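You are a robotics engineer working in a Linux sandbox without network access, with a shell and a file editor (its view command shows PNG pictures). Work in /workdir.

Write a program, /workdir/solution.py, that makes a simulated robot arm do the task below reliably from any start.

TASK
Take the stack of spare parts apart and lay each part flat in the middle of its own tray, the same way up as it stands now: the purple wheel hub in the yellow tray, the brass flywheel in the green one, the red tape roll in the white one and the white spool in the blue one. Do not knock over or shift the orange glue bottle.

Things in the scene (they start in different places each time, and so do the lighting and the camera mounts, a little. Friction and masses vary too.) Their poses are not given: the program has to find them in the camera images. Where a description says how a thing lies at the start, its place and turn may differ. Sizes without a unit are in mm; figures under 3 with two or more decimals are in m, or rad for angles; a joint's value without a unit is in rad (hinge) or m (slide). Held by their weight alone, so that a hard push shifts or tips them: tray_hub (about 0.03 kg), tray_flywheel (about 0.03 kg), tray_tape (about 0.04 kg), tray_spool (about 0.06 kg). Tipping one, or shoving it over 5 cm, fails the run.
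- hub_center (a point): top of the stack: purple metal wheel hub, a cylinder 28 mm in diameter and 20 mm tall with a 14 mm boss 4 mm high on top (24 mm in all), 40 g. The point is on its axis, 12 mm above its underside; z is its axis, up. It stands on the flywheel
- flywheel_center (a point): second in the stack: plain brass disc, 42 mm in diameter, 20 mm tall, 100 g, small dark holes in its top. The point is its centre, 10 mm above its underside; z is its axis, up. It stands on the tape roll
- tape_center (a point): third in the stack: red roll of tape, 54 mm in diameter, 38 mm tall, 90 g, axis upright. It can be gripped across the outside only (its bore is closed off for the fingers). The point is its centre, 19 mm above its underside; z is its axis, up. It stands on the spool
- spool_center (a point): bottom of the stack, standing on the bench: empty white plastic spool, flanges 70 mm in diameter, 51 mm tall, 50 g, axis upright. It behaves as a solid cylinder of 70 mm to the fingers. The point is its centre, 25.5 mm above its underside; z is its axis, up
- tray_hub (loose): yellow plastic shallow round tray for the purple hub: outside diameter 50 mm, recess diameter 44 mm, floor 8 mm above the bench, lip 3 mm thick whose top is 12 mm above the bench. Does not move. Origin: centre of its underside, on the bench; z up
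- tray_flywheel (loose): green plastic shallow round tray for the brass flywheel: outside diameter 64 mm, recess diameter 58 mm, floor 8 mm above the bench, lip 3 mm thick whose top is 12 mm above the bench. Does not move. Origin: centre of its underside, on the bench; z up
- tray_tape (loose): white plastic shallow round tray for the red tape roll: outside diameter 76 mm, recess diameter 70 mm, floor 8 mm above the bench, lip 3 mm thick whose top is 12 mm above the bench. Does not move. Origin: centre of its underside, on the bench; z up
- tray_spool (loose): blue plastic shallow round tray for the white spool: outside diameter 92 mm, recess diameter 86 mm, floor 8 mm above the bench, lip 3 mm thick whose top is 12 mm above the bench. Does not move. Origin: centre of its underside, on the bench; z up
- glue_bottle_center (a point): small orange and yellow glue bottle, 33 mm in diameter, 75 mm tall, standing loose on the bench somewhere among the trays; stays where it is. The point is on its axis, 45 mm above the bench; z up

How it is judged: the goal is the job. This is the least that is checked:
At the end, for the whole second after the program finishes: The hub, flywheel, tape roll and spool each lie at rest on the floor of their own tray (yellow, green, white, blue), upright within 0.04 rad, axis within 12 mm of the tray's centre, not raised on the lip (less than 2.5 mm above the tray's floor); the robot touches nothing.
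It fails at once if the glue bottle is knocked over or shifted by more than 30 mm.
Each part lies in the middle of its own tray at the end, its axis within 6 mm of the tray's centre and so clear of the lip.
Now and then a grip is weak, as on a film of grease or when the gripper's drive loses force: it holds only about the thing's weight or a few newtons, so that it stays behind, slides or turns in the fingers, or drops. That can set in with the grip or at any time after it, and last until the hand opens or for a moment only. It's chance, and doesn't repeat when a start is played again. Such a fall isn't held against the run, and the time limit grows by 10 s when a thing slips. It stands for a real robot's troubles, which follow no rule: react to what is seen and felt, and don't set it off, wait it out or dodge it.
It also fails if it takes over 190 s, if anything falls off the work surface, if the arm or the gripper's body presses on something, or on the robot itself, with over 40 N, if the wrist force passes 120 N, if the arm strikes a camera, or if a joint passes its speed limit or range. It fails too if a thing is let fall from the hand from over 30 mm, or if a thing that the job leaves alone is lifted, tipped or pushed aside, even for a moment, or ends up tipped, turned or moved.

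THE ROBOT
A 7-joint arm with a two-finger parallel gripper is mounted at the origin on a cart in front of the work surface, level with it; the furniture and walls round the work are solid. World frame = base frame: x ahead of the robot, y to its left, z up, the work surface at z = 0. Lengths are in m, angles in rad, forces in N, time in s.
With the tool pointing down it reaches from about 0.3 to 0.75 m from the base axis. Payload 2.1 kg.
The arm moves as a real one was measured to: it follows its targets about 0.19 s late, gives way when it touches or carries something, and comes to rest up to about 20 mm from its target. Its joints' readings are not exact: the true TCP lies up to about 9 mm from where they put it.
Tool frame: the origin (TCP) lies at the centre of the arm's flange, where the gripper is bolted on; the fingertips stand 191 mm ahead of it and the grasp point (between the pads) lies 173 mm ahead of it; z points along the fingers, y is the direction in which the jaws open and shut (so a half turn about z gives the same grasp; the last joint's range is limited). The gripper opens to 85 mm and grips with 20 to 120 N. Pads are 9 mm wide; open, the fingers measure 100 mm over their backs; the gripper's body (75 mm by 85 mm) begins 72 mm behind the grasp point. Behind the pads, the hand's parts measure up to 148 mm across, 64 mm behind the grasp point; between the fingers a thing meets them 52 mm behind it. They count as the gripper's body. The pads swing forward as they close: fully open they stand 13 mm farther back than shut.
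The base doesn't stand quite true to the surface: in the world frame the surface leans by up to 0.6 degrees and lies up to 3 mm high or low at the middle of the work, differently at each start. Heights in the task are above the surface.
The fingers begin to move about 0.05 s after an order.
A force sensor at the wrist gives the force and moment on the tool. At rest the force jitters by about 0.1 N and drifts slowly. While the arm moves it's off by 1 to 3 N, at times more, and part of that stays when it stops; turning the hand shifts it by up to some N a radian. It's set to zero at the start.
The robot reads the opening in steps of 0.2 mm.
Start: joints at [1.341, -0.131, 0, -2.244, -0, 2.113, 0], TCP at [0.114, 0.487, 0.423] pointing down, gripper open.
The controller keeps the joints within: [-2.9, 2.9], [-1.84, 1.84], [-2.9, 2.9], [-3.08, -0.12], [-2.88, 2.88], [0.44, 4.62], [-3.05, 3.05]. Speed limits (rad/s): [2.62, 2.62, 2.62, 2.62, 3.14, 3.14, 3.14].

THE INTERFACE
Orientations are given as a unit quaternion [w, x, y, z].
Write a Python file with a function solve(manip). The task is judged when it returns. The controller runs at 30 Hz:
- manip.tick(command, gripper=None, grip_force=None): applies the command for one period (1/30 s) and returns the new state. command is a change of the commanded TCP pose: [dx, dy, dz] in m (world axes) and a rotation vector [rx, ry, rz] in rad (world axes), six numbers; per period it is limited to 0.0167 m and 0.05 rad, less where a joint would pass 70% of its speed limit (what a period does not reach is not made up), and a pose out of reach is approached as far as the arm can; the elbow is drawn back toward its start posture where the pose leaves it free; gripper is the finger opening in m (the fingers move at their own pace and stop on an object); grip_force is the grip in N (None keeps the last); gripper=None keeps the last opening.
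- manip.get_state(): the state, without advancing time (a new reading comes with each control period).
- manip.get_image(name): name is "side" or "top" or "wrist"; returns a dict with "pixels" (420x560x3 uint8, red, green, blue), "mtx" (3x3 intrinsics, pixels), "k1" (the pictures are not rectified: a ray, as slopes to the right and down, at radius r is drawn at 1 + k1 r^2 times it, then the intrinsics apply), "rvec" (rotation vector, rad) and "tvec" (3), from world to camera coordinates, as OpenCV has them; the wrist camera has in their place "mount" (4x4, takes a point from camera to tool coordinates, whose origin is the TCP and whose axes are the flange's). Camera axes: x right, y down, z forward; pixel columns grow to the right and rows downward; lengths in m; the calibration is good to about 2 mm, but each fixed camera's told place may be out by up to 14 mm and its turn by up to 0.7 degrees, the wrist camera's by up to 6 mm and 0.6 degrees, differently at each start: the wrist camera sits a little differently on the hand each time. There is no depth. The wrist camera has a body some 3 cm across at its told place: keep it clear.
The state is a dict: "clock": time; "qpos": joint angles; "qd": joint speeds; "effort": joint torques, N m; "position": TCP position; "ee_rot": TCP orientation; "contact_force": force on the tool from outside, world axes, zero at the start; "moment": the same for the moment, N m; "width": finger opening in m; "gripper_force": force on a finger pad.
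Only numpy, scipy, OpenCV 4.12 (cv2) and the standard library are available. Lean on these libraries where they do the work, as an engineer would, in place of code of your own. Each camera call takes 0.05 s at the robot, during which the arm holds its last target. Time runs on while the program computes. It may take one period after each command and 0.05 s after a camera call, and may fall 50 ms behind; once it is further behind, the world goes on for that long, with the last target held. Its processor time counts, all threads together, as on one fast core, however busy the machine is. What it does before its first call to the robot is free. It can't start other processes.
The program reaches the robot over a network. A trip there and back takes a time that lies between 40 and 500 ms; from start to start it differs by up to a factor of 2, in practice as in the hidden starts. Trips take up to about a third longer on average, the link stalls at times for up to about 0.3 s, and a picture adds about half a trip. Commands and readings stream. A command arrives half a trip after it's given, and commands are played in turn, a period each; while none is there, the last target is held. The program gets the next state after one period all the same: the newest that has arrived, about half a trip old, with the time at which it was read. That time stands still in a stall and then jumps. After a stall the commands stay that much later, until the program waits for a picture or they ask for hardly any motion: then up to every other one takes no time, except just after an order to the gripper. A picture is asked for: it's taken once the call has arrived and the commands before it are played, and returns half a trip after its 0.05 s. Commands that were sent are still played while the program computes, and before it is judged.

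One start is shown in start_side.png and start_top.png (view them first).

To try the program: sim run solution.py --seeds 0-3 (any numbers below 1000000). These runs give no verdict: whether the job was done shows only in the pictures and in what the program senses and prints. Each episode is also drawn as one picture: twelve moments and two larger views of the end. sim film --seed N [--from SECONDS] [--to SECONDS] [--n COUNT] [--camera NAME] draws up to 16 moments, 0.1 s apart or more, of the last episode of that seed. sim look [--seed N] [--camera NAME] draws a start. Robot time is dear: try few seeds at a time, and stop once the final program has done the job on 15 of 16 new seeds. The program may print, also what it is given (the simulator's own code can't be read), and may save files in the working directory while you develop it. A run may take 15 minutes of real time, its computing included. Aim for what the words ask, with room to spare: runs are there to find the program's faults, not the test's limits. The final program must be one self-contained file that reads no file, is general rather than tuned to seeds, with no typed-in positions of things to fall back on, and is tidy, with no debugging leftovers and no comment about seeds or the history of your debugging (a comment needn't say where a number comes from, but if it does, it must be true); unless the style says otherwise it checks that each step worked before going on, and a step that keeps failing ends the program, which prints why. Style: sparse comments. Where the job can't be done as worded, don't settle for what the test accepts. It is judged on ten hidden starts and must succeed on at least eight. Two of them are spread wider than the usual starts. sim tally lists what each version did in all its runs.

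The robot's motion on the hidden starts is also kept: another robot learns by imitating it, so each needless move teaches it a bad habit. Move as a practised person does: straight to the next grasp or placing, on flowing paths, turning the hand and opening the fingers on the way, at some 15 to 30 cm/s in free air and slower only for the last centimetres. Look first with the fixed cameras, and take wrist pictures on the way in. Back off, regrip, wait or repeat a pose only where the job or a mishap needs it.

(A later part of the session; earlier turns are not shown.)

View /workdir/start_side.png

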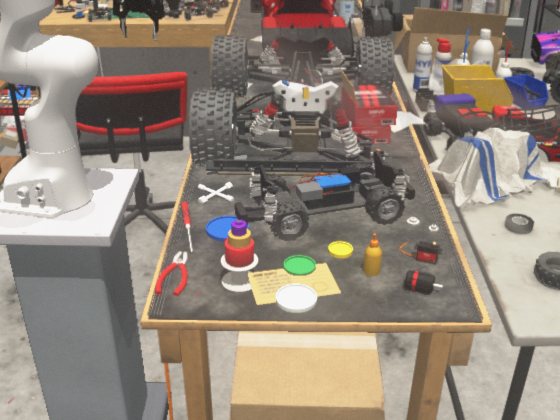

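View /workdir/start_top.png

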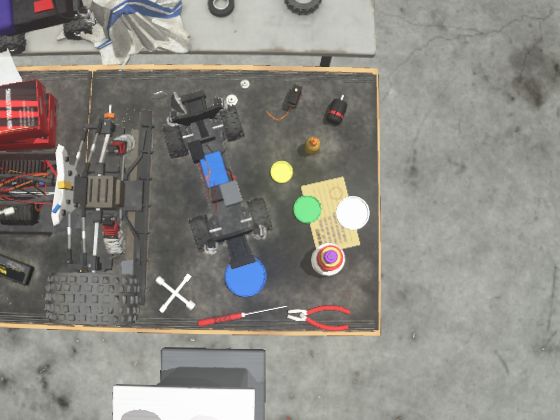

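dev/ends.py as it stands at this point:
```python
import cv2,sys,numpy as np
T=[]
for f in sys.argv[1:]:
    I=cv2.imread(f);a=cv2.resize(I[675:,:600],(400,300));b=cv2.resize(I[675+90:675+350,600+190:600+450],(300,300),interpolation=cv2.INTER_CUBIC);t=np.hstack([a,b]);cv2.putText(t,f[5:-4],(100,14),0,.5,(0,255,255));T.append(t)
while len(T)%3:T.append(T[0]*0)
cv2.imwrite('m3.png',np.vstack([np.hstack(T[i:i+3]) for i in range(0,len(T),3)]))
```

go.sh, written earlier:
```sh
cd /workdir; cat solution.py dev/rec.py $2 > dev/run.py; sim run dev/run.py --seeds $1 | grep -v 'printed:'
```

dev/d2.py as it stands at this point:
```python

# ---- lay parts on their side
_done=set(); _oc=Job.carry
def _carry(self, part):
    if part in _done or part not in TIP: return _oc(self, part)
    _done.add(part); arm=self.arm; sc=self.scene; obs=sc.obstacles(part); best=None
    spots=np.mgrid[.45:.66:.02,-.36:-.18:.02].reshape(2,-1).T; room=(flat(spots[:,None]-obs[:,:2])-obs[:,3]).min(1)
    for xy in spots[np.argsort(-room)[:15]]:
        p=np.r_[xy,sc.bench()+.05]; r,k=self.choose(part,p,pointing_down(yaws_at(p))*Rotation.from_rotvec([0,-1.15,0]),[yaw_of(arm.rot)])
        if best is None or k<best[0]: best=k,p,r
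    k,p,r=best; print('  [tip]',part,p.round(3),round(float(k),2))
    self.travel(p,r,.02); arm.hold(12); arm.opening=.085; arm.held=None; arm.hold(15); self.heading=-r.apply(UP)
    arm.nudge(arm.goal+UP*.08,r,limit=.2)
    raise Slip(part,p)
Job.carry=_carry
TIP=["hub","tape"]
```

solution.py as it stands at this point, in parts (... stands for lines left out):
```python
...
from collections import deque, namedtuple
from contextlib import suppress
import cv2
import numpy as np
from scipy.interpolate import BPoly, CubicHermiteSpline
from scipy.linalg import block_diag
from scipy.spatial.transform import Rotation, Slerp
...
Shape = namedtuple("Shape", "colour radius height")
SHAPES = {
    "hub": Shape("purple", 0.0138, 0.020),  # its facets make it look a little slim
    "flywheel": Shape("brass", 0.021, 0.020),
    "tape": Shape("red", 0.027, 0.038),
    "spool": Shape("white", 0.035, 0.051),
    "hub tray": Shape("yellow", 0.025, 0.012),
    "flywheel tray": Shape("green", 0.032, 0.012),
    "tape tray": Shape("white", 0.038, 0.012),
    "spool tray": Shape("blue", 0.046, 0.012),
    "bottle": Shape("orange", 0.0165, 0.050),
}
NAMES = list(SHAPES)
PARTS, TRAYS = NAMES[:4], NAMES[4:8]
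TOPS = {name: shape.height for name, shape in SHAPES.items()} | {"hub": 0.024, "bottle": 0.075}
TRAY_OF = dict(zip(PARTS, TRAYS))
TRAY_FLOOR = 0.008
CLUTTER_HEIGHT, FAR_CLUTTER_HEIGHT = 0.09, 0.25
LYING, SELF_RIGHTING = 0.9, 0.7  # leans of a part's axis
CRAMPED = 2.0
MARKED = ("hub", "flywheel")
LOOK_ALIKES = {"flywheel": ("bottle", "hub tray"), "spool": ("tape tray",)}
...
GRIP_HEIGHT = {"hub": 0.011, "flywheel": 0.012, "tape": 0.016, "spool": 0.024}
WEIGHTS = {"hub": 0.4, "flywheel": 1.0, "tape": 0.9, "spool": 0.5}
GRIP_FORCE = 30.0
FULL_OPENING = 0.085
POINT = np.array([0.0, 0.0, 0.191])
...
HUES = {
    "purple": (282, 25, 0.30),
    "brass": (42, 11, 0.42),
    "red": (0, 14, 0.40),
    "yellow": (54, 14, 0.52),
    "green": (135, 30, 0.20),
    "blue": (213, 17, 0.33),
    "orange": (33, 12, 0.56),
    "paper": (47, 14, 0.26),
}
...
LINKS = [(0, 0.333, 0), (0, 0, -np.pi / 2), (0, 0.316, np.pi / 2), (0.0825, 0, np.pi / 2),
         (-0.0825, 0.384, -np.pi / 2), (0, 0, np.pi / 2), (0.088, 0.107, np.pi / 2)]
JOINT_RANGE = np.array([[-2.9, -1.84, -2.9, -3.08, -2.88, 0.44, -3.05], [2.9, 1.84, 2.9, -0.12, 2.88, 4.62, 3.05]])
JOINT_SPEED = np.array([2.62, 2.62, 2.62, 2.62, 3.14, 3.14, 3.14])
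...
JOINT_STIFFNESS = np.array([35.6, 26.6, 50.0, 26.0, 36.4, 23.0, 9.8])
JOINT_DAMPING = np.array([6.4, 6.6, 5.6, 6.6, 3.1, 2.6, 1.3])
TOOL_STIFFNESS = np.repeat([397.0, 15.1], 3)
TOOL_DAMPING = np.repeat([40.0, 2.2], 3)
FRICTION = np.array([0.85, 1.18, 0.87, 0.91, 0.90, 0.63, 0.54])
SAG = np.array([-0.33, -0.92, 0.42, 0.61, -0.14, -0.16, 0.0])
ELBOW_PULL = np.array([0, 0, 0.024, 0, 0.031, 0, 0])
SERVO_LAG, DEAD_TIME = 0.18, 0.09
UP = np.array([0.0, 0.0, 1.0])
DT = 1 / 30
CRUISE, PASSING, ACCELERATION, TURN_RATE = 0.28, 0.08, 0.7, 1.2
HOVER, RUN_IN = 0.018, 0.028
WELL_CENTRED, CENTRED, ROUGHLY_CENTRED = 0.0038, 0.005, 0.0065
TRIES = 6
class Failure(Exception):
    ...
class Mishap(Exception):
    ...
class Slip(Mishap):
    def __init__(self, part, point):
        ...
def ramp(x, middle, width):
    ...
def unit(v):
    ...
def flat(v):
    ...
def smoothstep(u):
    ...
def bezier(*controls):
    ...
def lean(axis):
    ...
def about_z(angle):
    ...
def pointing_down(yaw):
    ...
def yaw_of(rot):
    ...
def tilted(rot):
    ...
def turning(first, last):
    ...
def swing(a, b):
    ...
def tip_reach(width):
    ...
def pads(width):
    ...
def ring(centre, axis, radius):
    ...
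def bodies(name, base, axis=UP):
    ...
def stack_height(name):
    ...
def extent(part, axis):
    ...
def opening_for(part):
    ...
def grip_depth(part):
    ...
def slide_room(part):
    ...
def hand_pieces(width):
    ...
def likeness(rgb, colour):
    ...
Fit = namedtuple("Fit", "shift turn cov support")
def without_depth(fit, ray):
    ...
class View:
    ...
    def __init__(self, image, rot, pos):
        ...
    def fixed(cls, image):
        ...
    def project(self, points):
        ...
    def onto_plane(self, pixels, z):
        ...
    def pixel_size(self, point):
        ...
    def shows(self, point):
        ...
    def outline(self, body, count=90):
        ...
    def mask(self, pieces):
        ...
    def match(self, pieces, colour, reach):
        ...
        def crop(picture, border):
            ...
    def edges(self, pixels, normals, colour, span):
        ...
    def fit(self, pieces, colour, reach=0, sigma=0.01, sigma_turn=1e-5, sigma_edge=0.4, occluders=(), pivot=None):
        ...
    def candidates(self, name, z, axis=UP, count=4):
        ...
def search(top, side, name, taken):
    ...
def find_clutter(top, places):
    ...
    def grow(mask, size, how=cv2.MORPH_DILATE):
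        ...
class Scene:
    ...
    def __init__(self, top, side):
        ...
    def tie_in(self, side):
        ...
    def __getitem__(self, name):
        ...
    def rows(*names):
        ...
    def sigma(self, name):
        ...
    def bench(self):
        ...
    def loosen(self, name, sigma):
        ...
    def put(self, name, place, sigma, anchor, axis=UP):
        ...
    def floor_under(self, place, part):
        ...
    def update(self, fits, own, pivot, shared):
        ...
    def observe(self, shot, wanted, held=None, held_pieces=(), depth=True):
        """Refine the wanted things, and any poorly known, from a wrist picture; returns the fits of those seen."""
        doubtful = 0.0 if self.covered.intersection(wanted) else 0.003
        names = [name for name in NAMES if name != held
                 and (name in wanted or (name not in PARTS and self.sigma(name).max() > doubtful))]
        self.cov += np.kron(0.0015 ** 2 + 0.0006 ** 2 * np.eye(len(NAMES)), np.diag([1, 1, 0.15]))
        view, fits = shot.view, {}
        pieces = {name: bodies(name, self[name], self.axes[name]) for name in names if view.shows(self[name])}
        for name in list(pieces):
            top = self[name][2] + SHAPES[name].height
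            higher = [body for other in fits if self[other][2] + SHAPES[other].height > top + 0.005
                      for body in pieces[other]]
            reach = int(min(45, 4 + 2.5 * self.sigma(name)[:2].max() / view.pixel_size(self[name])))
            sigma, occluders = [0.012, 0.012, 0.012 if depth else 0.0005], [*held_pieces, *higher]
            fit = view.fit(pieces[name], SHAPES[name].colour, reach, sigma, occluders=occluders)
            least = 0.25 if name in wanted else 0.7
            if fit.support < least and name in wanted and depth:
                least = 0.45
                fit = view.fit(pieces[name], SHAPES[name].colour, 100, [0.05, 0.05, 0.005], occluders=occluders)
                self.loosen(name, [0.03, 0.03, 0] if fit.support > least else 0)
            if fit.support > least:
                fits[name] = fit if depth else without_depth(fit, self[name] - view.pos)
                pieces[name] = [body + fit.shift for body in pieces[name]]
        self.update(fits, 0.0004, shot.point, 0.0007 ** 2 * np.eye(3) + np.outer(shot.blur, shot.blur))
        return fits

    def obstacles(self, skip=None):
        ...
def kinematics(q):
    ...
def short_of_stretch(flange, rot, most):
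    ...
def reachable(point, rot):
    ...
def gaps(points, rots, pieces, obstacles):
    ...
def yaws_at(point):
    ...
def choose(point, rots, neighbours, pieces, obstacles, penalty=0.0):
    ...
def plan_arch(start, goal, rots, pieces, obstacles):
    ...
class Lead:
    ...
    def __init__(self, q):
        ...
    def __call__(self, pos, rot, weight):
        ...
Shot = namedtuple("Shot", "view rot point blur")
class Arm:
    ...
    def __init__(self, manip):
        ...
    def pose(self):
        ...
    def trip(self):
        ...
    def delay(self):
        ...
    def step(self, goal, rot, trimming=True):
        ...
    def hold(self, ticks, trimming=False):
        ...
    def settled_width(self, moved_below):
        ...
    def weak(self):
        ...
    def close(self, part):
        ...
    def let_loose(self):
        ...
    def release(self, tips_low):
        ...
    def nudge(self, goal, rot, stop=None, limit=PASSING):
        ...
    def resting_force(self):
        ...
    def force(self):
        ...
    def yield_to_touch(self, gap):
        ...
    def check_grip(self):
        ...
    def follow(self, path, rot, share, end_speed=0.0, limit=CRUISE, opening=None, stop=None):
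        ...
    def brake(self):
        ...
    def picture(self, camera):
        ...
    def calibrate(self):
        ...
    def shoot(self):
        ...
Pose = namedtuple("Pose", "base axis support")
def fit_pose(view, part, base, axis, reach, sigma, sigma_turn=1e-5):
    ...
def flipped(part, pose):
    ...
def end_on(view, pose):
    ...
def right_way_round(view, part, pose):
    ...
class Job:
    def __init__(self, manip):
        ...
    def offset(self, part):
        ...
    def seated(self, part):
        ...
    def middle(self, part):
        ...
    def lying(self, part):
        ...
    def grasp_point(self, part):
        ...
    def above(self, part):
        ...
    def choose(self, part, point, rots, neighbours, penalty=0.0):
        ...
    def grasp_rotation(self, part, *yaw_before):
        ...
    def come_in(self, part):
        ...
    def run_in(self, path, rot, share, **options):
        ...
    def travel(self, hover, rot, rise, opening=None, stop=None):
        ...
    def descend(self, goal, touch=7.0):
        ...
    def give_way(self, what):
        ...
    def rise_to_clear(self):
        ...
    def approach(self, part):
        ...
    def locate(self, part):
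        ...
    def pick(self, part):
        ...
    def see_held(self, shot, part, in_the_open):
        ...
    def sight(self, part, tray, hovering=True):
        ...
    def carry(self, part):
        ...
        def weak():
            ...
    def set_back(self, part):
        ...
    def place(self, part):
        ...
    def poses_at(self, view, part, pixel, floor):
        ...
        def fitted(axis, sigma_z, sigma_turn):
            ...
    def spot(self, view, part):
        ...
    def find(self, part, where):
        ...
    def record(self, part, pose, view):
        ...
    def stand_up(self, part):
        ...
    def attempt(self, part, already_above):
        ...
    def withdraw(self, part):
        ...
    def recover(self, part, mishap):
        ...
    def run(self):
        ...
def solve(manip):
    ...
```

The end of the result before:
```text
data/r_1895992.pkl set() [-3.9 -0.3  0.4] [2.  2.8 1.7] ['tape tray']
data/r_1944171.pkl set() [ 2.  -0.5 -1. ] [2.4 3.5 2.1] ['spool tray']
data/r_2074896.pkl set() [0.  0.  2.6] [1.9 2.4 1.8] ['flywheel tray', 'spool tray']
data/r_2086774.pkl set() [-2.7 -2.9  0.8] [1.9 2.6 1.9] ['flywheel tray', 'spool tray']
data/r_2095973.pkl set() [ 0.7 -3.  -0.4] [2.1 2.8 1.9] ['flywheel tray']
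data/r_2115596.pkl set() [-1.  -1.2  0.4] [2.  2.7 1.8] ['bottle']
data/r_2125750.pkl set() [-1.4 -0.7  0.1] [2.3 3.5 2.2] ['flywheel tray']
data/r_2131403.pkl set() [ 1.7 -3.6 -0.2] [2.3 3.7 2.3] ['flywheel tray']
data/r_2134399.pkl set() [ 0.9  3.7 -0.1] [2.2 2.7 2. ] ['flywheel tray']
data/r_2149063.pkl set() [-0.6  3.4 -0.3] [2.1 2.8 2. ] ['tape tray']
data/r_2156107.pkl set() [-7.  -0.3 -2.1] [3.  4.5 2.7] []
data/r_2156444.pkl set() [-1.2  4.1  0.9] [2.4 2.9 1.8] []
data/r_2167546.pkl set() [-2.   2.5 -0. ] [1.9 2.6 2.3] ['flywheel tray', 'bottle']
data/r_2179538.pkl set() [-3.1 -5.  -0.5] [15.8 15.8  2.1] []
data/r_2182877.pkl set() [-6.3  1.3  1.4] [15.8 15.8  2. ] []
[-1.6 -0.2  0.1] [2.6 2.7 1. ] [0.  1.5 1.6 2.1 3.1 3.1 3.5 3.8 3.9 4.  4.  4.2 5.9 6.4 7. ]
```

```bash
cd /workdir && bash dev/go.sh 203 | tee /tmp/o; K=$(grep -o 'log [0-9]*' /tmp/o | cut -d' ' -f2); python3 dev/show.py $K | grep -A8 'hub tray'; python3 - <<E
import pickle,numpy as np
np.set_printoptions(precision=1,suppress=True,linewidth=190)
L=pickle.load(open('data/r_$K.pkl','rb'))
for j,rv,tv,pieces,col,ar,kw,f in L['fits']:
    if col=='yellow' or (col=='purple' and j>4): print(j,col,ar[0],round(f[3],2),(np.vstack(pieces).mean(0)+f[0])*1e3,f[0]*1e3,np.sqrt(np.diag(f[2]))*1e3)
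for o in L['obs'][:6]: print(o[0],o[2][4]*1e3,list(o[3]))
E
```

View /workdir/m2.png

```text
seed 203: ran (32.72 s, 0.27 s of it while the program computed)
  peaks (forces smoothed over 0.04 s; joint_speed as a share of its limit): {'wrist_N': 10.23, 'joint_speed': 0.44}
    The hub stands 0.4 mm from the middle of its tray.
    The flywheel stands 1.2 mm from the middle of its tray.
    The tape stands 0.1 mm from the middle of its tray.
    The spool stands 1.1 mm from the middle of its tray.
    Let go, the spool is 1.3 mm from the middle.
    All four parts are in their trays.
    log 2013319
seed 203 drawn, picture: /workdir/pics/film_67_203.png
1 run
hub tray
flywheel tray
   3 meas [ 441.2 -276.1    3. ] sd [2.3 2.8 5.7] est [ 439.9 -267.1    6.3] 0.82 blur [ 2.9 -5.  -0.4]
   4 meas [ 435.9 -273.9    0.4] sd [2.6 0.9 4.1] est [ 438.2 -270.1    5.3] 1.0 blur [ 0.4 -0.2 -3.4]
   8 meas [ 441.4 -267.7    3.6] sd [0.2 0.7 2.2] est [ 441.3 -268.     4.7] 0.7 blur [-0.5  0.1 -1.4]
   9 meas [ 442.  -267.3    4.7] sd [ 0.3  8.3 19.6] est [ 441.9 -267.5    4.6] 0.66 blur [-0.   0.1 -1.4]
tape tray
   11 meas [ 421.7 -404.6    6. ] sd [0.2 0.6 1.9] est [ 421.7 -404.7    5.4] 0.63 blur [-0.5 -0.1 -1.3]
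   12 meas [ 422.5 -405.2    5.6] sd [ 1.   8.2 19.6] est [ 422.4 -405.1    5.5] 0.49 blur [ 0.1 -0.  -0.5]
2 yellow 2 0.27 [578.9 313.    6. ] [2.8 1.3 0. ] [1.3 1.5 1. ]
2 yellow 18 0.0 [578.9 313.    6. ] [0. 0. 0.] [20. 20.  1.]
2 yellow 2 0.21 [609.  307.4   6. ] [-2.1  0.8 -0. ] [1.4 1.9 1. ]
2 yellow 18 0.0 [609.  307.4   6. ] [0. 0. 0.] [20. 20.  1.]
2 yellow 2 0.29 [ 440.2 -108.9    6. ] [1.6 0.6 0. ] [1.  1.4 1. ]
2 yellow 18 0.72 [ 452.2 -116.5    6. ] [12.  -7.6 -0. ] [0.6 2.  1. ]
2 yellow 2 0.29 [ 440.1 -109.1    6. ] [1.5 2.6 0. ] [1.  1.4 1. ]
2 yellow 18 0.72 [ 452.2 -116.5    6. ] [12.  -7.4 -0. ] [0.6 2.  1. ]
2 yellow 2 0.73 [ 452.2 -117.     6.1] [-0.4  2.   0.1] [0.6 1.8 1. ]
2 yellow 18 0.28 [ 440.3 -108.8    6.1] [-11.9   8.2   0. ] [1.  1.5 1. ]
2 yellow 2 0.4 [ 745.9 -148.9    6.2] [-3.6  2.9  0.2] [1.1 1.9 1. ]
2 yellow 18 0.21 [ 753.5 -184.4    6.2] [  7.6 -35.5   0. ] [1.4 2.2 1. ]
2 yellow 18 0.72 [ 452.2 -116.8    6.1] [-0.   0.2 -0. ] [0.6 2.  1. ]
3 yellow 31 0.0 [ 446.2 -116.4    6.5] [0. 0. 0.] [12. 12. 12.]
4 yellow 21 0.07 [ 444.4 -139.    13.6] [-3.2 -3.8  1.3] [ 5.8  2.8 10.5]
5 purple 0 0.93 [ 445.3 -136.9   78.3] [ 0.3 -0.8 -0.3] [0.2 0.6 1.3]
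5 yellow 18 0.16 [ 449.1 -133.4   10.7] [ 3.4  4.5 -0.6] [ 1.4  2.5 11.5]
5 yellow 100 0.16 [ 449.1 -133.3   11.4] [ 3.3  4.6 -0. ] [1.  1.1 5. ]
6 purple 0 0.14 [ 445.3 -136.4   31. ] [-0.6  1.5 -1.1] [0.5 0.9 1.7]
6 yellow 23 0.17 [ 449.  -132.6   11.4] [ 3.3  5.3 -0. ] [0.7 0.3 0.5]
3 [ 447.5 -135.2    6.4] ['flywheel', 'tape', 'flywheel tray', 'spool tray', 'bottle']
4 [ 445.7 -137.9    5.4] ['hub', 'flywheel', 'tape', 'flywheel tray', 'spool tray', 'bottle']
5 [ 445.7 -137.9    5.4] []
6 [ 445.7 -137.9    5.4] []
7 [ 447.6 -139.1    5.5] ['flywheel', 'tape']
8 [ 448.6 -136.6    4.9] ['flywheel tray']
```

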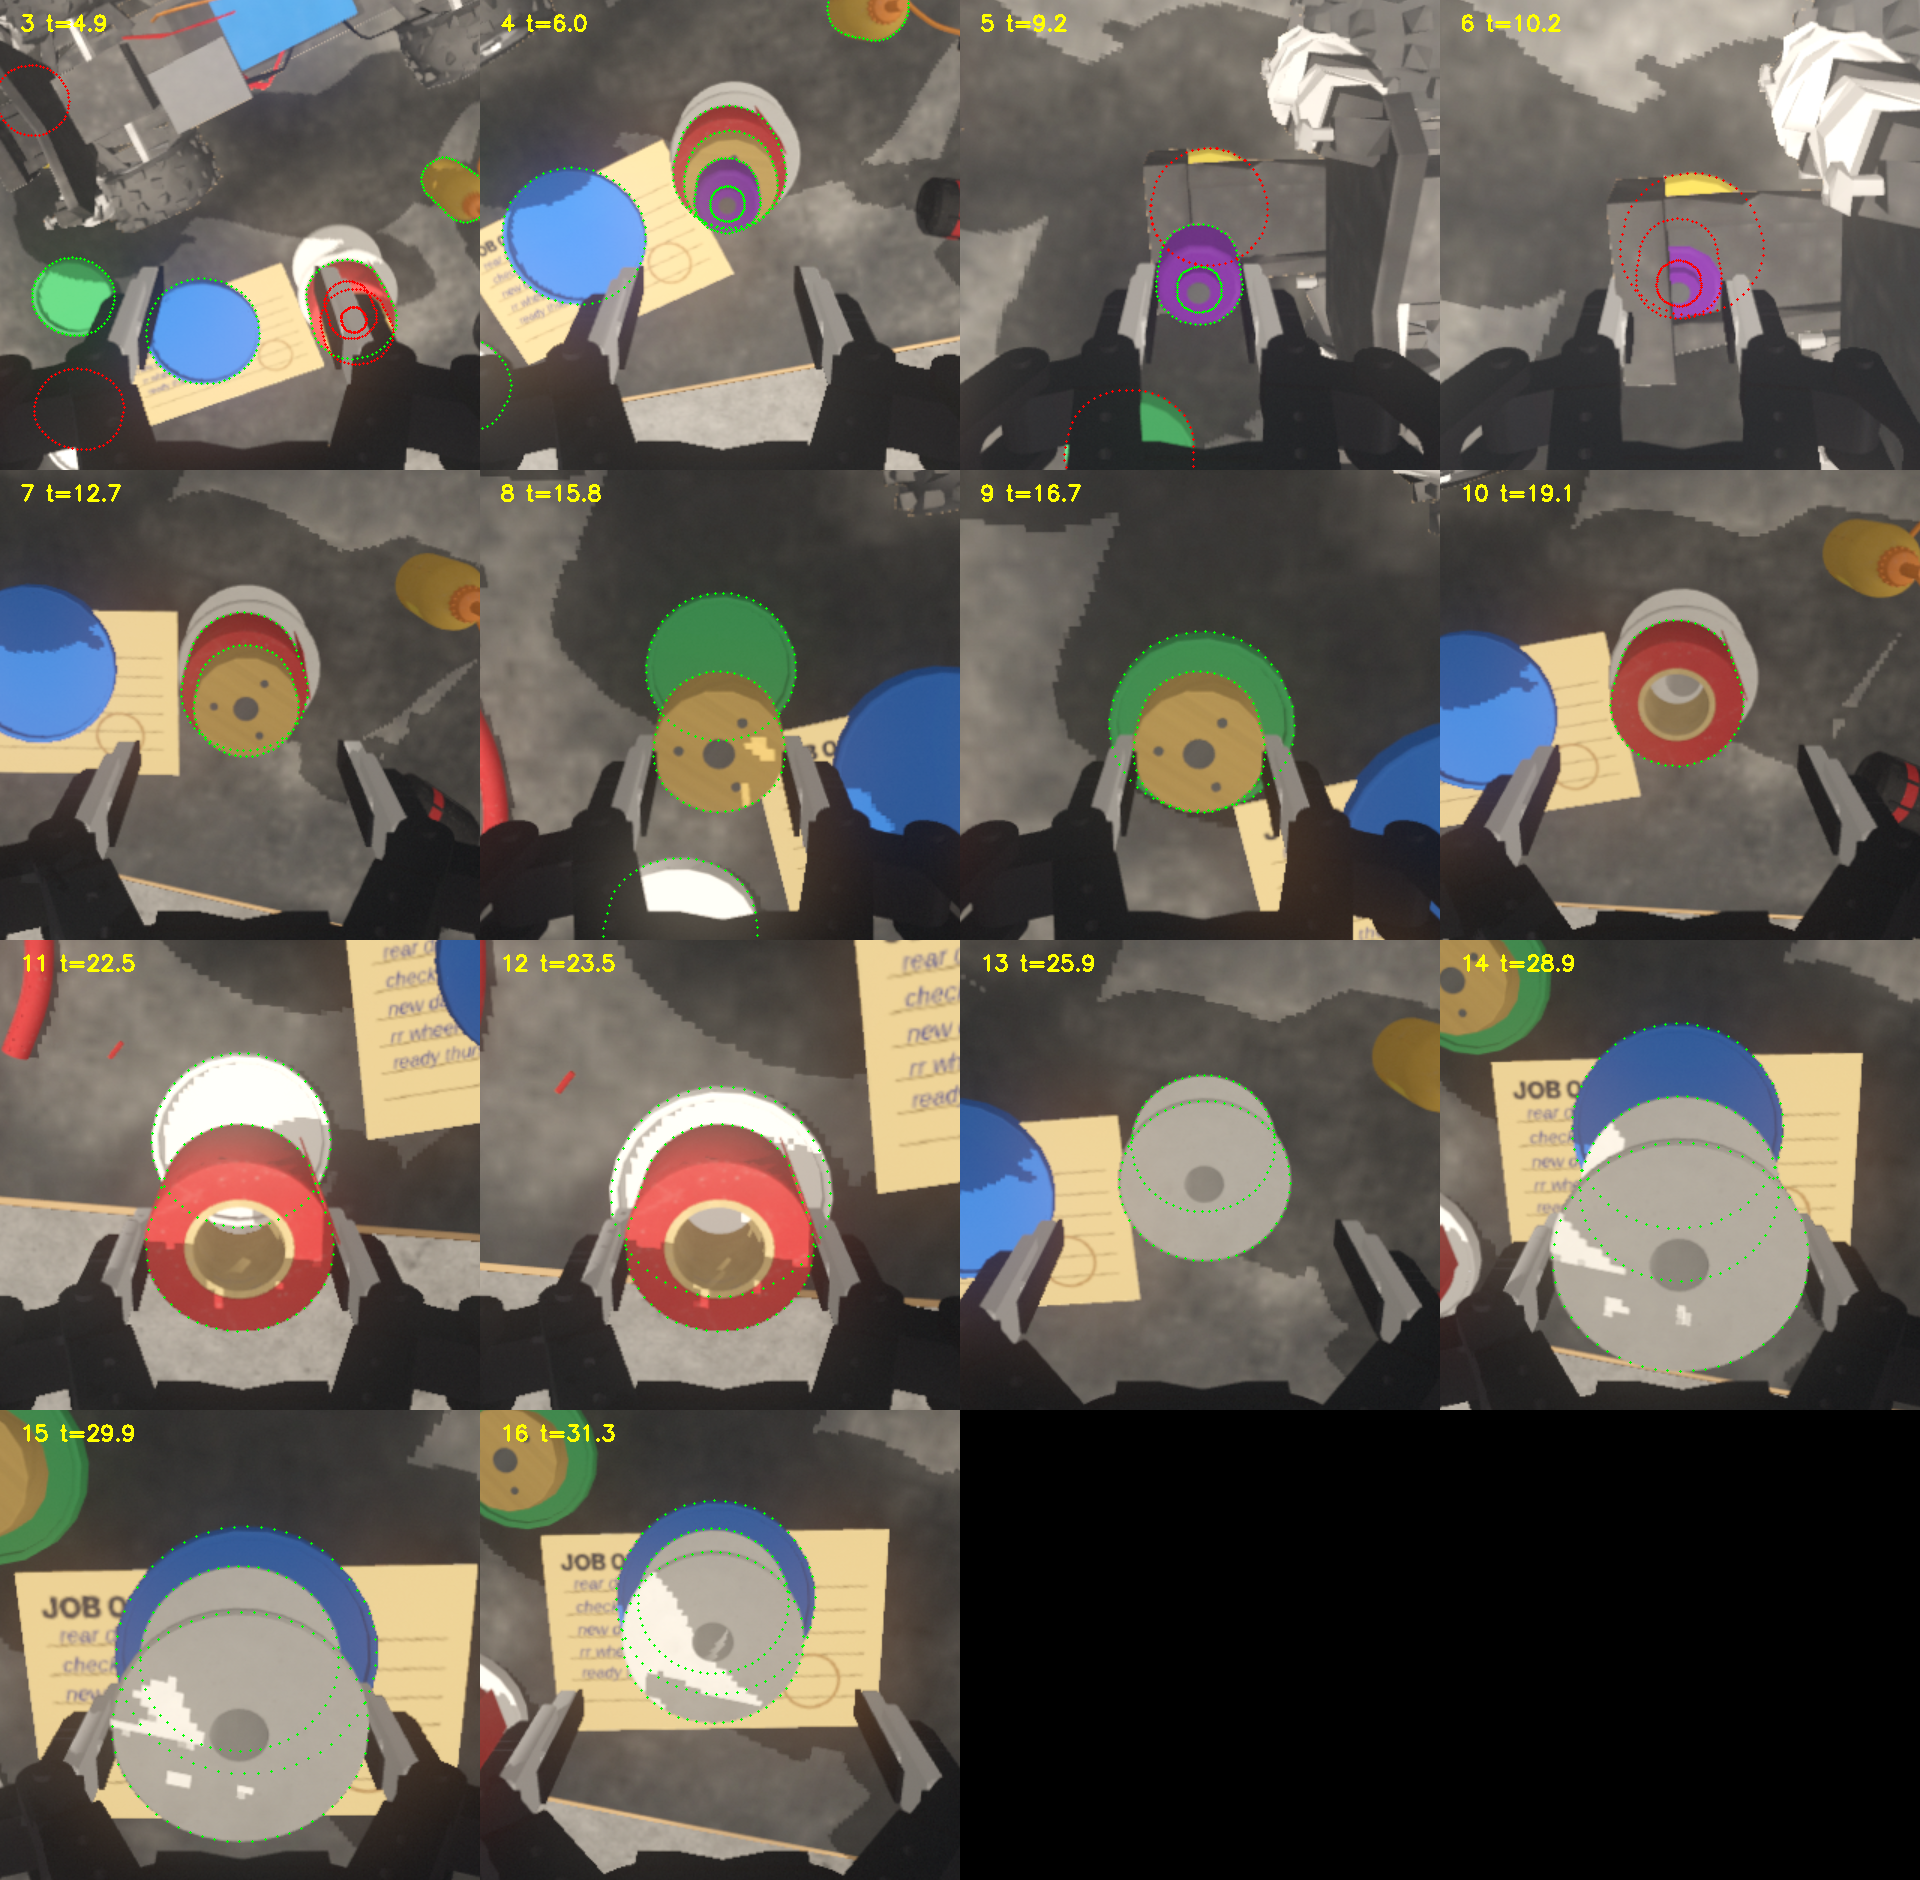

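```bash
cd /workdir && python3 - <<'E'
s=open('solution.py').read()
def cut(a,b,new):
    global s
    i=s.index(a);j=s.index(b,i);s=s[:i]+new+s[j:]
cut('''            least = 0.25 if name in wanted else 0.7''','''            if fit.support > least:''','''            if fit.support < 0.25 and name in wanted and depth:
                wide = view.fit(pieces[name], SHAPES[name].colour, 100, [0.05, 0.05, 0.005], occluders=occluders)
                if wide.support > 0.45:
                    fit = wide
                    self.loosen(name, [0.03, 0.03, 0])
            least = 0.7 if name not in wanted else 0.12 if name in TRAYS else 0.25  # a sliver of a rim will do
''')
open('solution.py','w').write(s)
E
sed -n '/def observe/,/return fits/p' solution.py; python3 - <<'E'
import pickle,numpy as np,glob
np.set_printoptions(precision=1,suppress=True,linewidth=190)
# weak tray fits in recorded runs: would accepting them have misled?
for fn in sorted(glob.glob('/workdir/data/r_*')):
    L=pickle.load(open(fn,'rb'))
    for j,rv,tv,pieces,col,ar,kw,f in L['fits']:
        if j>2 and len(kw.get('occluders',()))and np.ptp(pieces[0][:,2])<.0125 and len(pieces)==1 and .12<f[3]<=.25 and ar[0]<100 and L['pics'][j][3]['gripper_force']>10:
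            pt=[o[4] for o in L['obs'] if o[0]==j][0]
            if np.linalg.norm(pt[:2]-pieces[0].mean(0)[:2])<.02: print(fn[-12:],j,col,round(f[3],2),f[0]*1e3,np.sqrt(np.diag(f[2]))*1e3)
E
bash dev/go.sh 203 | tee /tmp/o;  python3 dev/show.py 2013319 | grep -A4 'hub tray'
```

```text
    def observe(self, shot, wanted, held=None, held_pieces=(), depth=True):
        """Refine the wanted things, and any poorly known, from a wrist picture; returns the fits of those seen."""
        doubtful = 0.0 if self.covered.intersection(wanted) else 0.003
        names = [name for name in NAMES if name != held
                 and (name in wanted or (name not in PARTS and self.sigma(name).max() > doubtful))]
        self.cov += np.kron(0.0015 ** 2 + 0.0006 ** 2 * np.eye(len(NAMES)), np.diag([1, 1, 0.15]))
        view, fits = shot.view, {}
        pieces = {name: bodies(name, self[name], self.axes[name]) for name in names if view.shows(self[name])}
        for name in list(pieces):
            top = self[name][2] + SHAPES[name].height
            higher = [body for other in fits if self[other][2] + SHAPES[other].height > top + 0.005
                      for body in pieces[other]]
            reach = int(min(45, 4 + 2.5 * self.sigma(name)[:2].max() / view.pixel_size(self[name])))
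            sigma, occluders = [0.012, 0.012, 0.012 if depth else 0.0005], [*held_pieces, *higher]
            fit = view.fit(pieces[name], SHAPES[name].colour, reach, sigma, occluders=occluders)
            if fit.support < 0.25 and name in wanted and depth:
                wide = view.fit(pieces[name], SHAPES[name].colour, 100, [0.05, 0.05, 0.005], occluders=occluders)
                if wide.support > 0.45:
                    fit = wide
                    self.loosen(name, [0.03, 0.03, 0])
            least = 0.7 if name not in wanted else 0.12 if name in TRAYS else 0.25  # a sliver of a rim will do
            if fit.support > least:
                fits[name] = fit if depth else without_depth(fit, self[name] - view.pos)
                pieces[name] = [body + fit.shift for body in pieces[name]]
        self.update(fits, 0.0004, shot.point, 0.0007 ** 2 * np.eye(3) + np.outer(shot.blur, shot.blur))
        return fits
_1895992.pkl 6 yellow 0.22 [-0.6  1.3  3.4] [0.8 0.6 2. ]
_2013319.pkl 5 yellow 0.16 [ 3.4  4.5 -0.6] [ 1.4  2.5 11.5]
_2013319.pkl 6 yellow 0.17 [ 3.3  5.3 -0. ] [0.7 0.3 0.5]
seed 203: ran (32.81 s, 0.38 s of it while the program computed)
  peaks (forces smoothed over 0.04 s; joint_speed as a share of its limit): {'wrist_N': 9.99, 'joint_speed': 0.44}
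    The hub stands 1.7 mm from the middle of its tray.
    The flywheel stands 1.4 mm from the middle of its tray.
    The tape stands 0.2 mm from the middle of its tray.
    The spool stands 1.4 mm from the middle of its tray.
    Let go, the spool is 1.3 mm from the middle.
    All four parts are in their trays.
    log 2013319
seed 203 drawn, picture: /workdir/pics/film_68_203.png
1 run
hub tray
   5 meas [ 449.  -133.4    4.8] sd [ 1.4  2.5 11.5] est [ 448.3 -133.7    4.9] 0.16 blur [-0.1 -0.  -3.1]
   6 meas [ 449.  -132.8    4.9] sd [ 2.4  8.  19.8] est [ 448.9 -133.     4.7] 0.19 blur [ 0.   0.  -0.7]
flywheel tray
   3 meas [ 441.2 -276.2    3. ] sd [2.3 2.8 5.7] est [ 439.9 -267.3    6.3] 0.83 blur [ 2.9 -5.  -0.4]
```

```bash
cd /workdir && sed 's/TIP=\["hub","tape"\]/TIP=["hub","flywheel"]/' dev/d2.py > dev/d2b.py && bash dev/go.sh 45 dev/d2b.py; awk 'length>120{print FILENAME": "FNR}' solution.py
```

```text
seed 45: ran (67.1 s, 1.82 s of it while the program computed)
  peaks (forces smoothed over 0.04 s; joint_speed as a share of its limit): {'wrist_N': 11.99, 'joint_speed': 0.45}
      [tip] hub [ 0.57  -0.36   0.053] 0.0
    At 14.3 s the hub slipped in the fingers.
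    The hub stands 3.2 mm from the middle of its tray.
      [tip] flywheel [ 0.57  -0.36   0.055] 0.0
    At 44.3 s the flywheel slipped in the fingers.
    The flywheel stands 2.2 mm from the middle of its tray.
    The tape stands 0.5 mm from the middle of its tray.
    The spool stands 0.5 mm from the middle of its tray.
    Let go, the spool is 1.0 mm from the middle.
    All four parts are in their trays.
    log 1951263
seed 45 drawn, picture: /workdir/pics/film_69_45.png
1 run
```

```bash
cd /workdir; md5sum solution.py; sim run solution.py --seeds 300-305 | grep -v printed:
```

```text
21edb1e504475fa3e7a3aa9c089bff34  solution.py
seed 300: ran (34.93 s, 0.17 s of it while the program computed)
  peaks (forces smoothed over 0.04 s; joint_speed as a share of its limit): {'wrist_N': 10.68, 'joint_speed': 0.45}
    At 8.9 s the grip on the hub went weak and was taken afresh.
    The hub stands 1.0 mm from the middle of its tray.
    The flywheel stands 1.0 mm from the middle of its tray.
    The tape stands 0.7 mm from the middle of its tray.
    The spool stands 1.9 mm from the middle of its tray.
    Let go, the spool is 2.2 mm from the middle.
    All four parts are in their trays.
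seed 301: ran (30.67 s, 0.23 s of it while the program computed)
  peaks (forces smoothed over 0.04 s; joint_speed as a share of its limit): {'wrist_N': 11.94, 'joint_speed': 0.35}
    The hub stands 0.9 mm from the middle of its tray.
    The flywheel stands 1.0 mm from the middle of its tray.
    The tape stands 1.1 mm from the middle of its tray.
    The spool stands 2.9 mm from the middle of its tray.
    Let go, the spool is 2.9 mm from the middle.
    All four parts are in their trays.
seed 302: ran (33.04 s, 0.32 s of it while the program computed)
  peaks (forces smoothed over 0.04 s; joint_speed as a share of its limit): {'wrist_N': 7.79, 'joint_speed': 0.46}
    The hub stands 1.5 mm from the middle of its tray.
    The flywheel stands 1.4 mm from the middle of its tray.
    The tape stands 1.6 mm from the middle of its tray.
    The spool stands 0.7 mm from the middle of its tray.
    Let go, the spool is 1.7 mm from the middle.
    All four parts are in their trays.
seed 303: ran (30.29 s, 0.31 s of it while the program computed)
  peaks (forces smoothed over 0.04 s; joint_speed as a share of its limit): {'wrist_N': 11.01, 'joint_speed': 0.35}
    The hub stands 2.0 mm from the middle of its tray.
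    The flywheel stands 1.9 mm from the middle of its tray.
    The tape stands 1.1 mm from the middle of its tray.
    The spool stands 1.0 mm from the middle of its tray.
    Let go, the spool is 1.0 mm from the middle.
    All four parts are in their trays.
seed 304: ran (30.71 s, 0.2 s of it while the program computed)
  peaks (forces smoothed over 0.04 s; joint_speed as a share of its limit): {'wrist_N': 12.91, 'joint_speed': 0.38}
    The hub stands 1.3 mm from the middle of its tray.
    The flywheel stands 3.1 mm from the middle of its tray.
    The tape stands 0.9 mm from the middle of its tray.
    The spool stands 2.8 mm from the middle of its tray.
    Let go, the spool is 3.3 mm from the middle.
    All four parts are in their trays.
seed 305: ran (29.86 s, 0.12 s of it while the program computed)
  peaks (forces smoothed over 0.04 s; joint_speed as a share of its limit): {'wrist_N': 12.18, 'joint_speed': 0.41}
    The hub stands 2.7 mm from the middle of its tray.
    The flywheel stands 1.0 mm from the middle of its tray.
    The tape stands 1.9 mm from the middle of its tray.
    The spool stands 1.6 mm from the middle of its tray.
    Let go, the spool is 1.6 mm from the middle.
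    All four parts are in their trays.
seed 300 drawn, picture: /workdir/pics/film_75_300.png
seed 301 drawn, picture: /workdir/pics/film_75_301.png
seed 302 drawn, picture: /workdir/pics/film_75_302.png
seed 303 drawn, picture: /workdir/pics/film_75_303.png
seed 304 drawn, picture: /workdir/pics/film_75_304.png
seed 305 drawn, picture: /workdir/pics/film_75_305.png
6 run
```

```bash
cd /workdir; sim run solution.py --seeds 306-310 | grep -v printed:
```

```text
seed 306: ran (30.57 s, 0.41 s of it while the program computed)
  peaks (forces smoothed over 0.04 s; joint_speed as a share of its limit): {'wrist_N': 12.09, 'joint_speed': 0.45}
    The hub stands 0.8 mm from the middle of its tray.
    The flywheel stands 1.1 mm from the middle of its tray.
    The tape stands 2.8 mm from the middle of its tray.
    The spool stands 0.6 mm from the middle of its tray.
    Let go, the spool is 1.0 mm from the middle.
    All four parts are in their trays.
seed 307: ran (28.96 s, 0.3 s of it while the program computed)
  peaks (forces smoothed over 0.04 s; joint_speed as a share of its limit): {'wrist_N': 11.87, 'joint_speed': 0.41}
    The hub stands 1.6 mm from the middle of its tray.
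    The flywheel stands 1.4 mm from the middle of its tray.
    The tape stands 1.6 mm from the middle of its tray.
    The spool stands 2.1 mm from the middle of its tray.
    Let go, the spool is 1.8 mm from the middle.
    All four parts are in their trays.
seed 308: ran (29.32 s, 0.24 s of it while the program computed)
  peaks (forces smoothed over 0.04 s; joint_speed as a share of its limit): {'wrist_N': 11.68, 'joint_speed': 0.36}
    The hub stands 1.0 mm from the middle of its tray.
    The flywheel stands 0.7 mm from the middle of its tray.
    The tape stands 1.6 mm from the middle of its tray.
    The spool stands 1.3 mm from the middle of its tray.
    Let go, the spool is 1.8 mm from the middle.
    All four parts are in their trays.
seed 309: ran (33.27 s, 0.25 s of it while the program computed)
  peaks (forces smoothed over 0.04 s; joint_speed as a share of its limit): {'wrist_N': 12.05, 'joint_speed': 0.4}
    The hub stands 0.8 mm from the middle of its tray.
    The flywheel stands 1.0 mm from the middle of its tray.
    At 19.4 s the grip on the tape went weak and was taken afresh.
    At 21.0 s the grip on the tape went weak and was taken afresh.
    The tape stands 1.0 mm from the middle of its tray.
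    The spool stands 1.2 mm from the middle of its tray.
    Let go, the spool is 1.0 mm from the middle.
    All four parts are in their trays.
seed 310: ran (28.58 s, 0.1 s of it while the program computed)
  peaks (forces smoothed over 0.04 s; joint_speed as a share of its limit): {'wrist_N': 11.27, 'joint_speed': 0.42}
    The hub stands 2.2 mm from the middle of its tray.
    The flywheel stands 1.5 mm from the middle of its tray.
    The tape stands 1.6 mm from the middle of its tray.
    The spool stands 1.3 mm from the middle of its tray.
    Let go, the spool is 0.9 mm from the middle.
    All four parts are in their trays.
seed 306 drawn, picture: /workdir/pics/film_80_306.png
seed 307 drawn, picture: /workdir/pics/film_80_307.png
seed 308 drawn, picture: /workdir/pics/film_80_308.png
seed 309 drawn, picture: /workdir/pics/film_80_309.png
seed 310 drawn, picture: /workdir/pics/film_80_310.png
5 run
```

```bash
cd /workdir; sim run solution.py --seeds 311-315 | grep -v printed:; python3 dev/ends.py pics/film_*_30[0-9].png pics/film_*_31[0-5].png pics/film_69_45.png pics/film_68_203.png; sim tally; md5sum solution.py
```

View /workdir/m3.png

```text
seed 311: ran (29.37 s, 0.09 s of it while the program computed)
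  peaks (forces smoothed over 0.04 s; joint_speed as a share of its limit): {'wrist_N': 11.81, 'joint_speed': 0.42}
    The hub stands 1.5 mm from the middle of its tray.
    The flywheel stands 2.2 mm from the middle of its tray.
    The tape stands 2.5 mm from the middle of its tray.
    The spool stands 2.1 mm from the middle of its tray.
    Let go, the spool is 2.4 mm from the middle.
    All four parts are in their trays.
seed 312: ran (27.47 s, 0.36 s of it while the program computed)
  peaks (forces smoothed over 0.04 s; joint_speed as a share of its limit): {'wrist_N': 12.38, 'joint_speed': 0.35}
    The hub stands 1.5 mm from the middle of its tray.
    The flywheel stands 0.5 mm from the middle of its tray.
    The tape stands 2.0 mm from the middle of its tray.
    The spool stands 0.7 mm from the middle of its tray.
    Let go, the spool is 1.0 mm from the middle.
    All four parts are in their trays.
seed 313: ran (29.32 s, 0.35 s of it while the program computed)
  peaks (forces smoothed over 0.04 s; joint_speed as a share of its limit): {'wrist_N': 11.75, 'joint_speed': 0.44}
    The hub stands 1.2 mm from the middle of its tray.
    The flywheel stands 2.4 mm from the middle of its tray.
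    The tape stands 2.7 mm from the middle of its tray.
    The spool stands 2.0 mm from the middle of its tray.
    Let go, the spool is 2.2 mm from the middle.
    All four parts are in their trays.
seed 314: ran (28.67 s, 0.14 s of it while the program computed)
  peaks (forces smoothed over 0.04 s; joint_speed as a share of its limit): {'wrist_N': 11.84, 'joint_speed': 0.31}
    The hub stands 1.4 mm from the middle of its tray.
    The flywheel stands 1.2 mm from the middle of its tray.
    The tape stands 1.9 mm from the middle of its tray.
    The spool stands 0.6 mm from the middle of its tray.
    Let go, the spool is 1.2 mm from the middle.
    All four parts are in their trays.
seed 315: ran (31.53 s, 0.25 s of it while the program computed)
  peaks (forces smoothed over 0.04 s; joint_speed as a share of its limit): {'wrist_N': 12.34, 'joint_speed': 0.42}
    The hub stands 2.7 mm from the middle of its tray.
    The flywheel stands 1.7 mm from the middle of its tray.
    The tape stands 2.9 mm from the middle of its tray.
    The spool stands 1.2 mm from the middle of its tray.
    Let go, the spool is 0.7 mm from the middle.
    All four parts are in their trays.
seed 311 drawn, picture: /workdir/pics/film_85_311.png
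seed 312 drawn, picture: /workdir/pics/film_85_312.png
seed 313 drawn, picture: /workdir/pics/film_85_313.png
seed 314 drawn, picture: /workdir/pics/film_85_314.png
seed 315 drawn, picture: /workdir/pics/film_85_315.png
5 run
versions 1-10: 37 runs
version 11, dev/run.py: 2 runs, on seeds 14-15; peak wrist force 31 N, highest fall 43 mm, largest shift of a thing to be left alone 0 mm
version 12, dev/run.py: 2 runs, on seeds 14-15; peak wrist force 20 N, highest fall 648 mm, largest shift of a thing to be left alone 0 mm
version 13, dev/run.py: 2 runs, on seeds 14-15; peak wrist force 16 N, highest fall 17 mm, largest shift of a thing to be left alone 0 mm
version 14, dev/run.py: 4 runs, on seeds 40-43; peak wrist force 11 N, highest fall 0 mm, largest shift of a thing to be left alone 0 mm
version 15, solution.py: 11 runs, on seeds 100-110; peak wrist force 14 N, highest fall 0 mm, largest shift of a thing to be left alone 0 mm
version 16, dev/run.py: 1 runs, on seeds 106; peak wrist force 22 N, highest fall 3 mm, largest shift of a thing to be left alone 0 mm
version 17, dev/run.py: 1 runs, on seeds 44; peak wrist force 18 N, highest fall 0 mm, largest shift of a thing to be left alone 0 mm
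version 18, solution.py: 6 runs, on seeds 200-205; peak wrist force 11 N, highest fall 0 mm, largest shift of a thing to be left alone 0 mm
version 19, dev/run.py: 1 runs, on seeds 203; peak wrist force 10 N, highest fall 0 mm, largest shift of a thing to be left alone 0 mm
version 20, dev/run.py: 1 runs, on seeds 203; peak wrist force 10 N, highest fall 0 mm, largest shift of a thing to be left alone 0 mm
version 21, dev/run.py: 1 runs, on seeds 45; peak wrist force 12 N, highest fall 21 mm, largest shift of a thing to be left alone 0 mm
version 22, solution.py as it stands: 16 runs, on seeds 300-315; peak wrist force 13 N, highest fall 0 mm, largest shift of a thing to be left alone 0 mm
21edb1e504475fa3e7a3aa9c089bff34  solution.py
```

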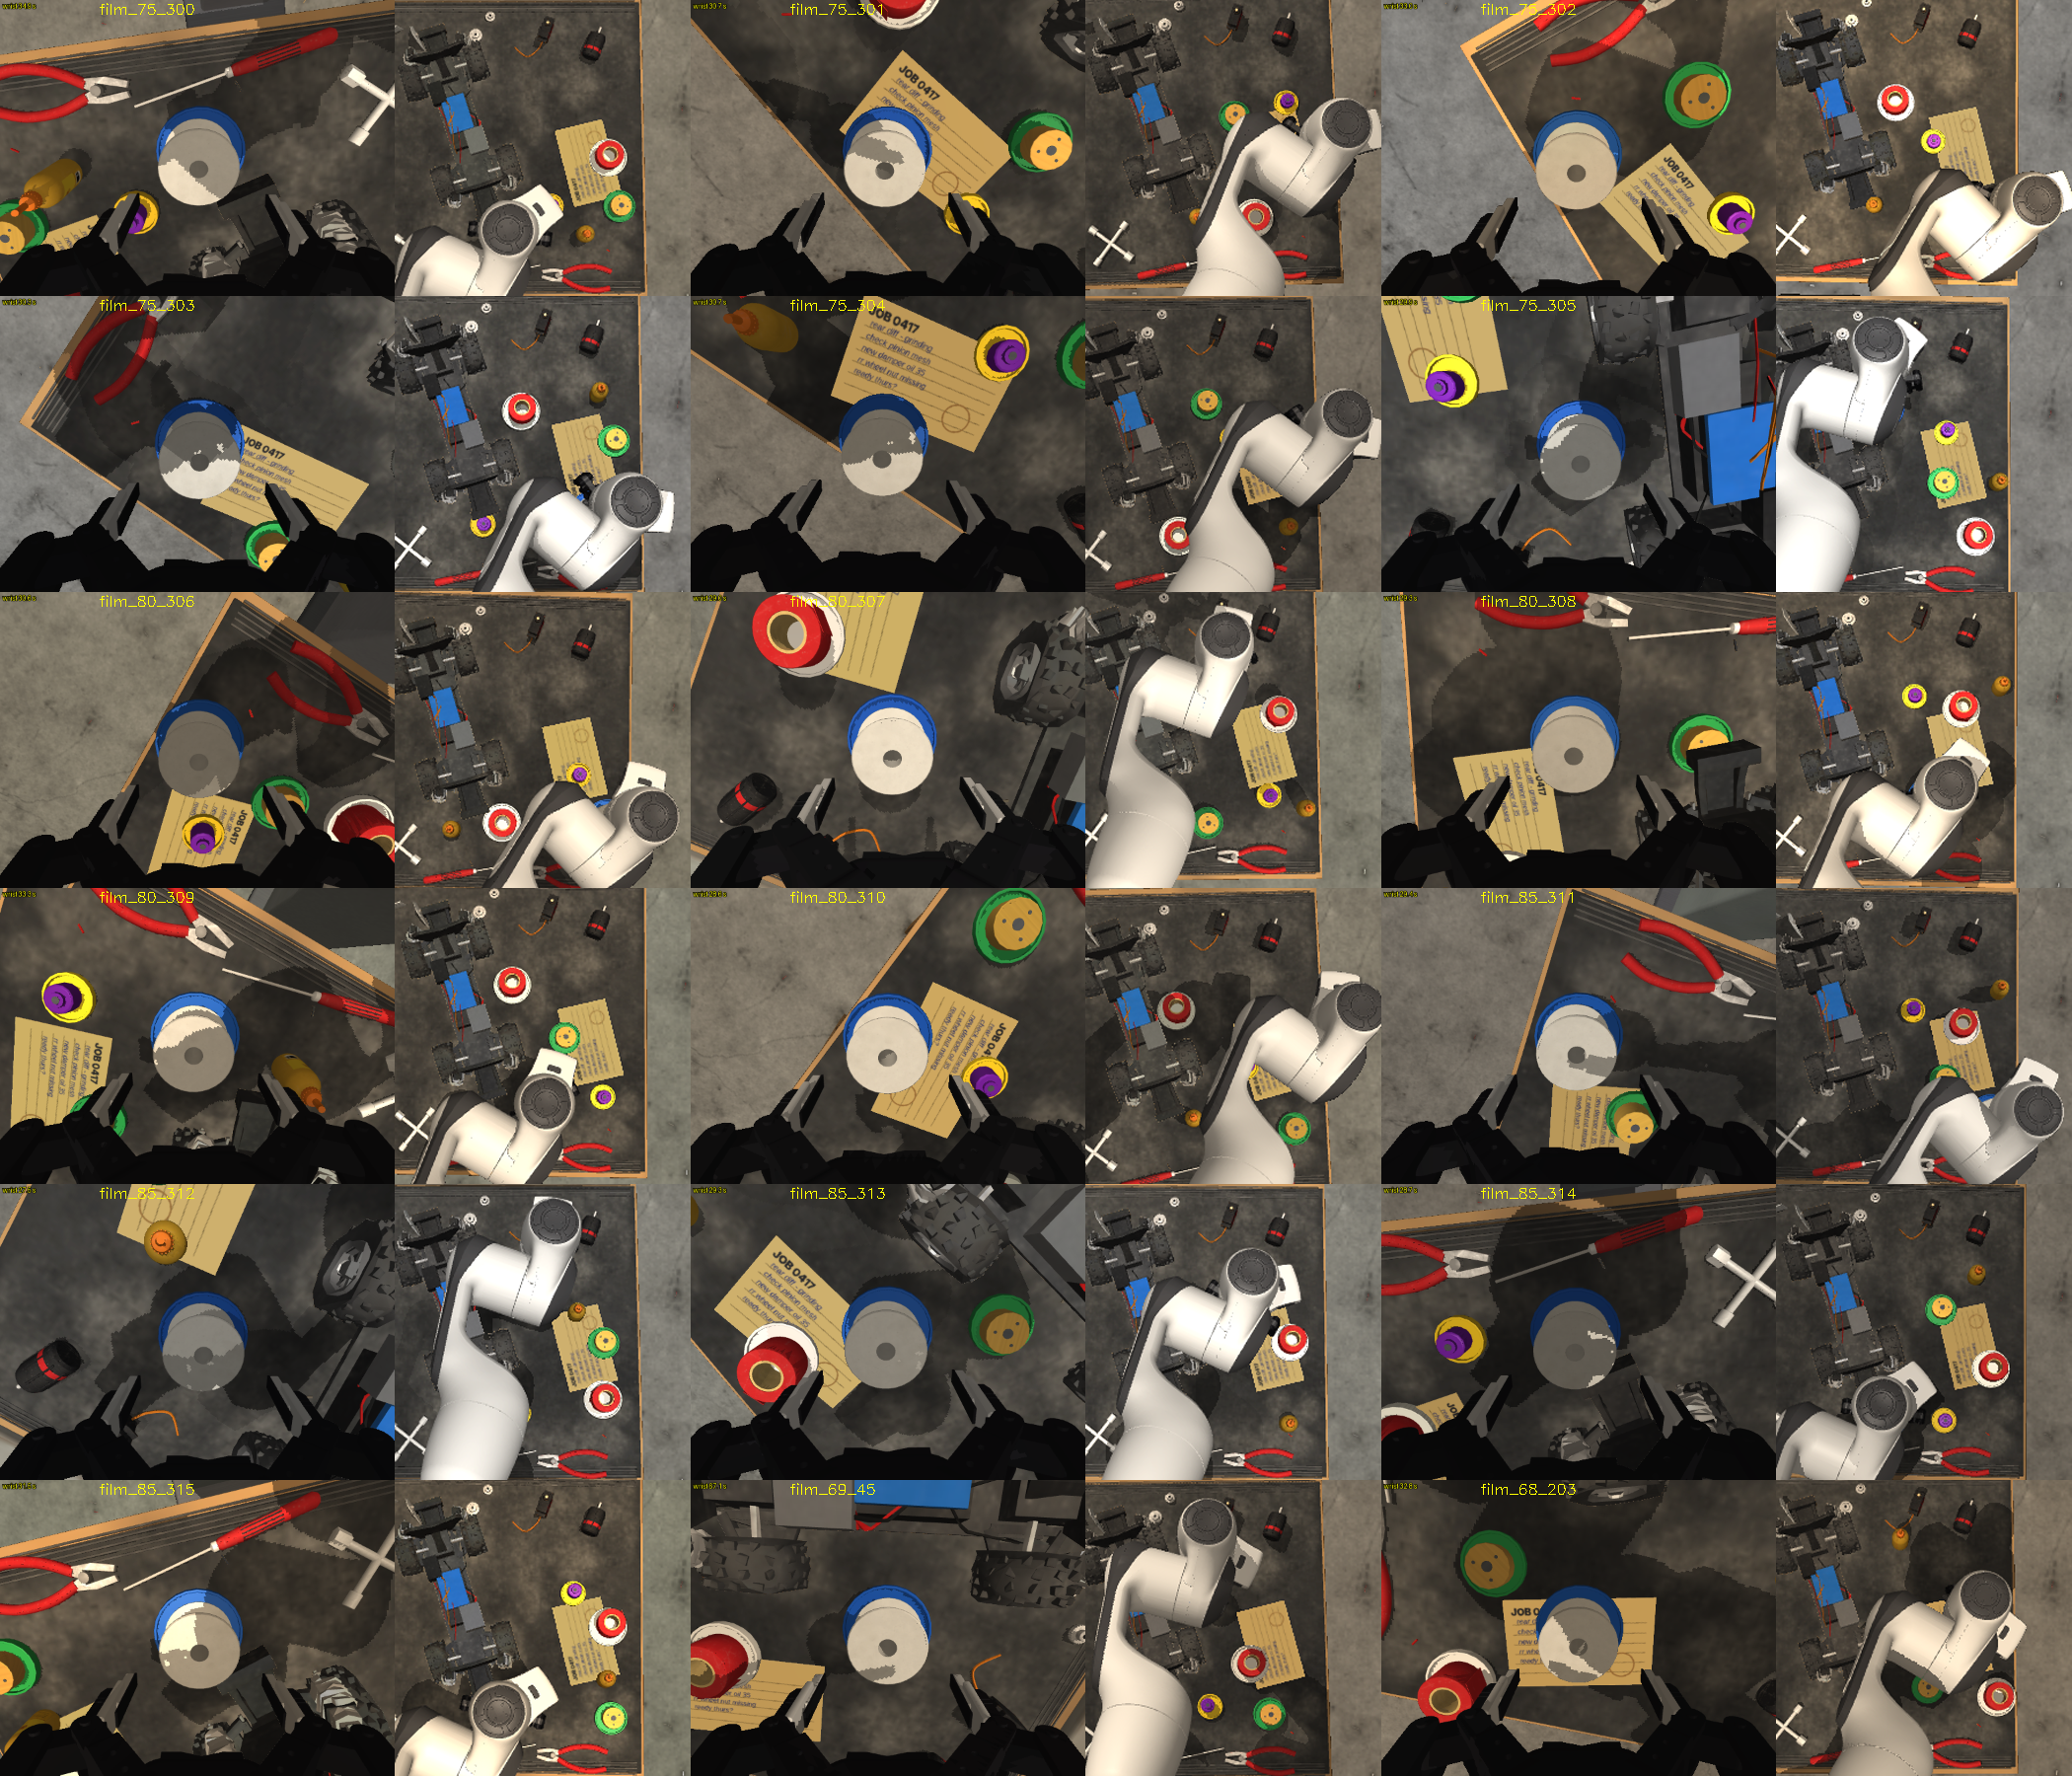

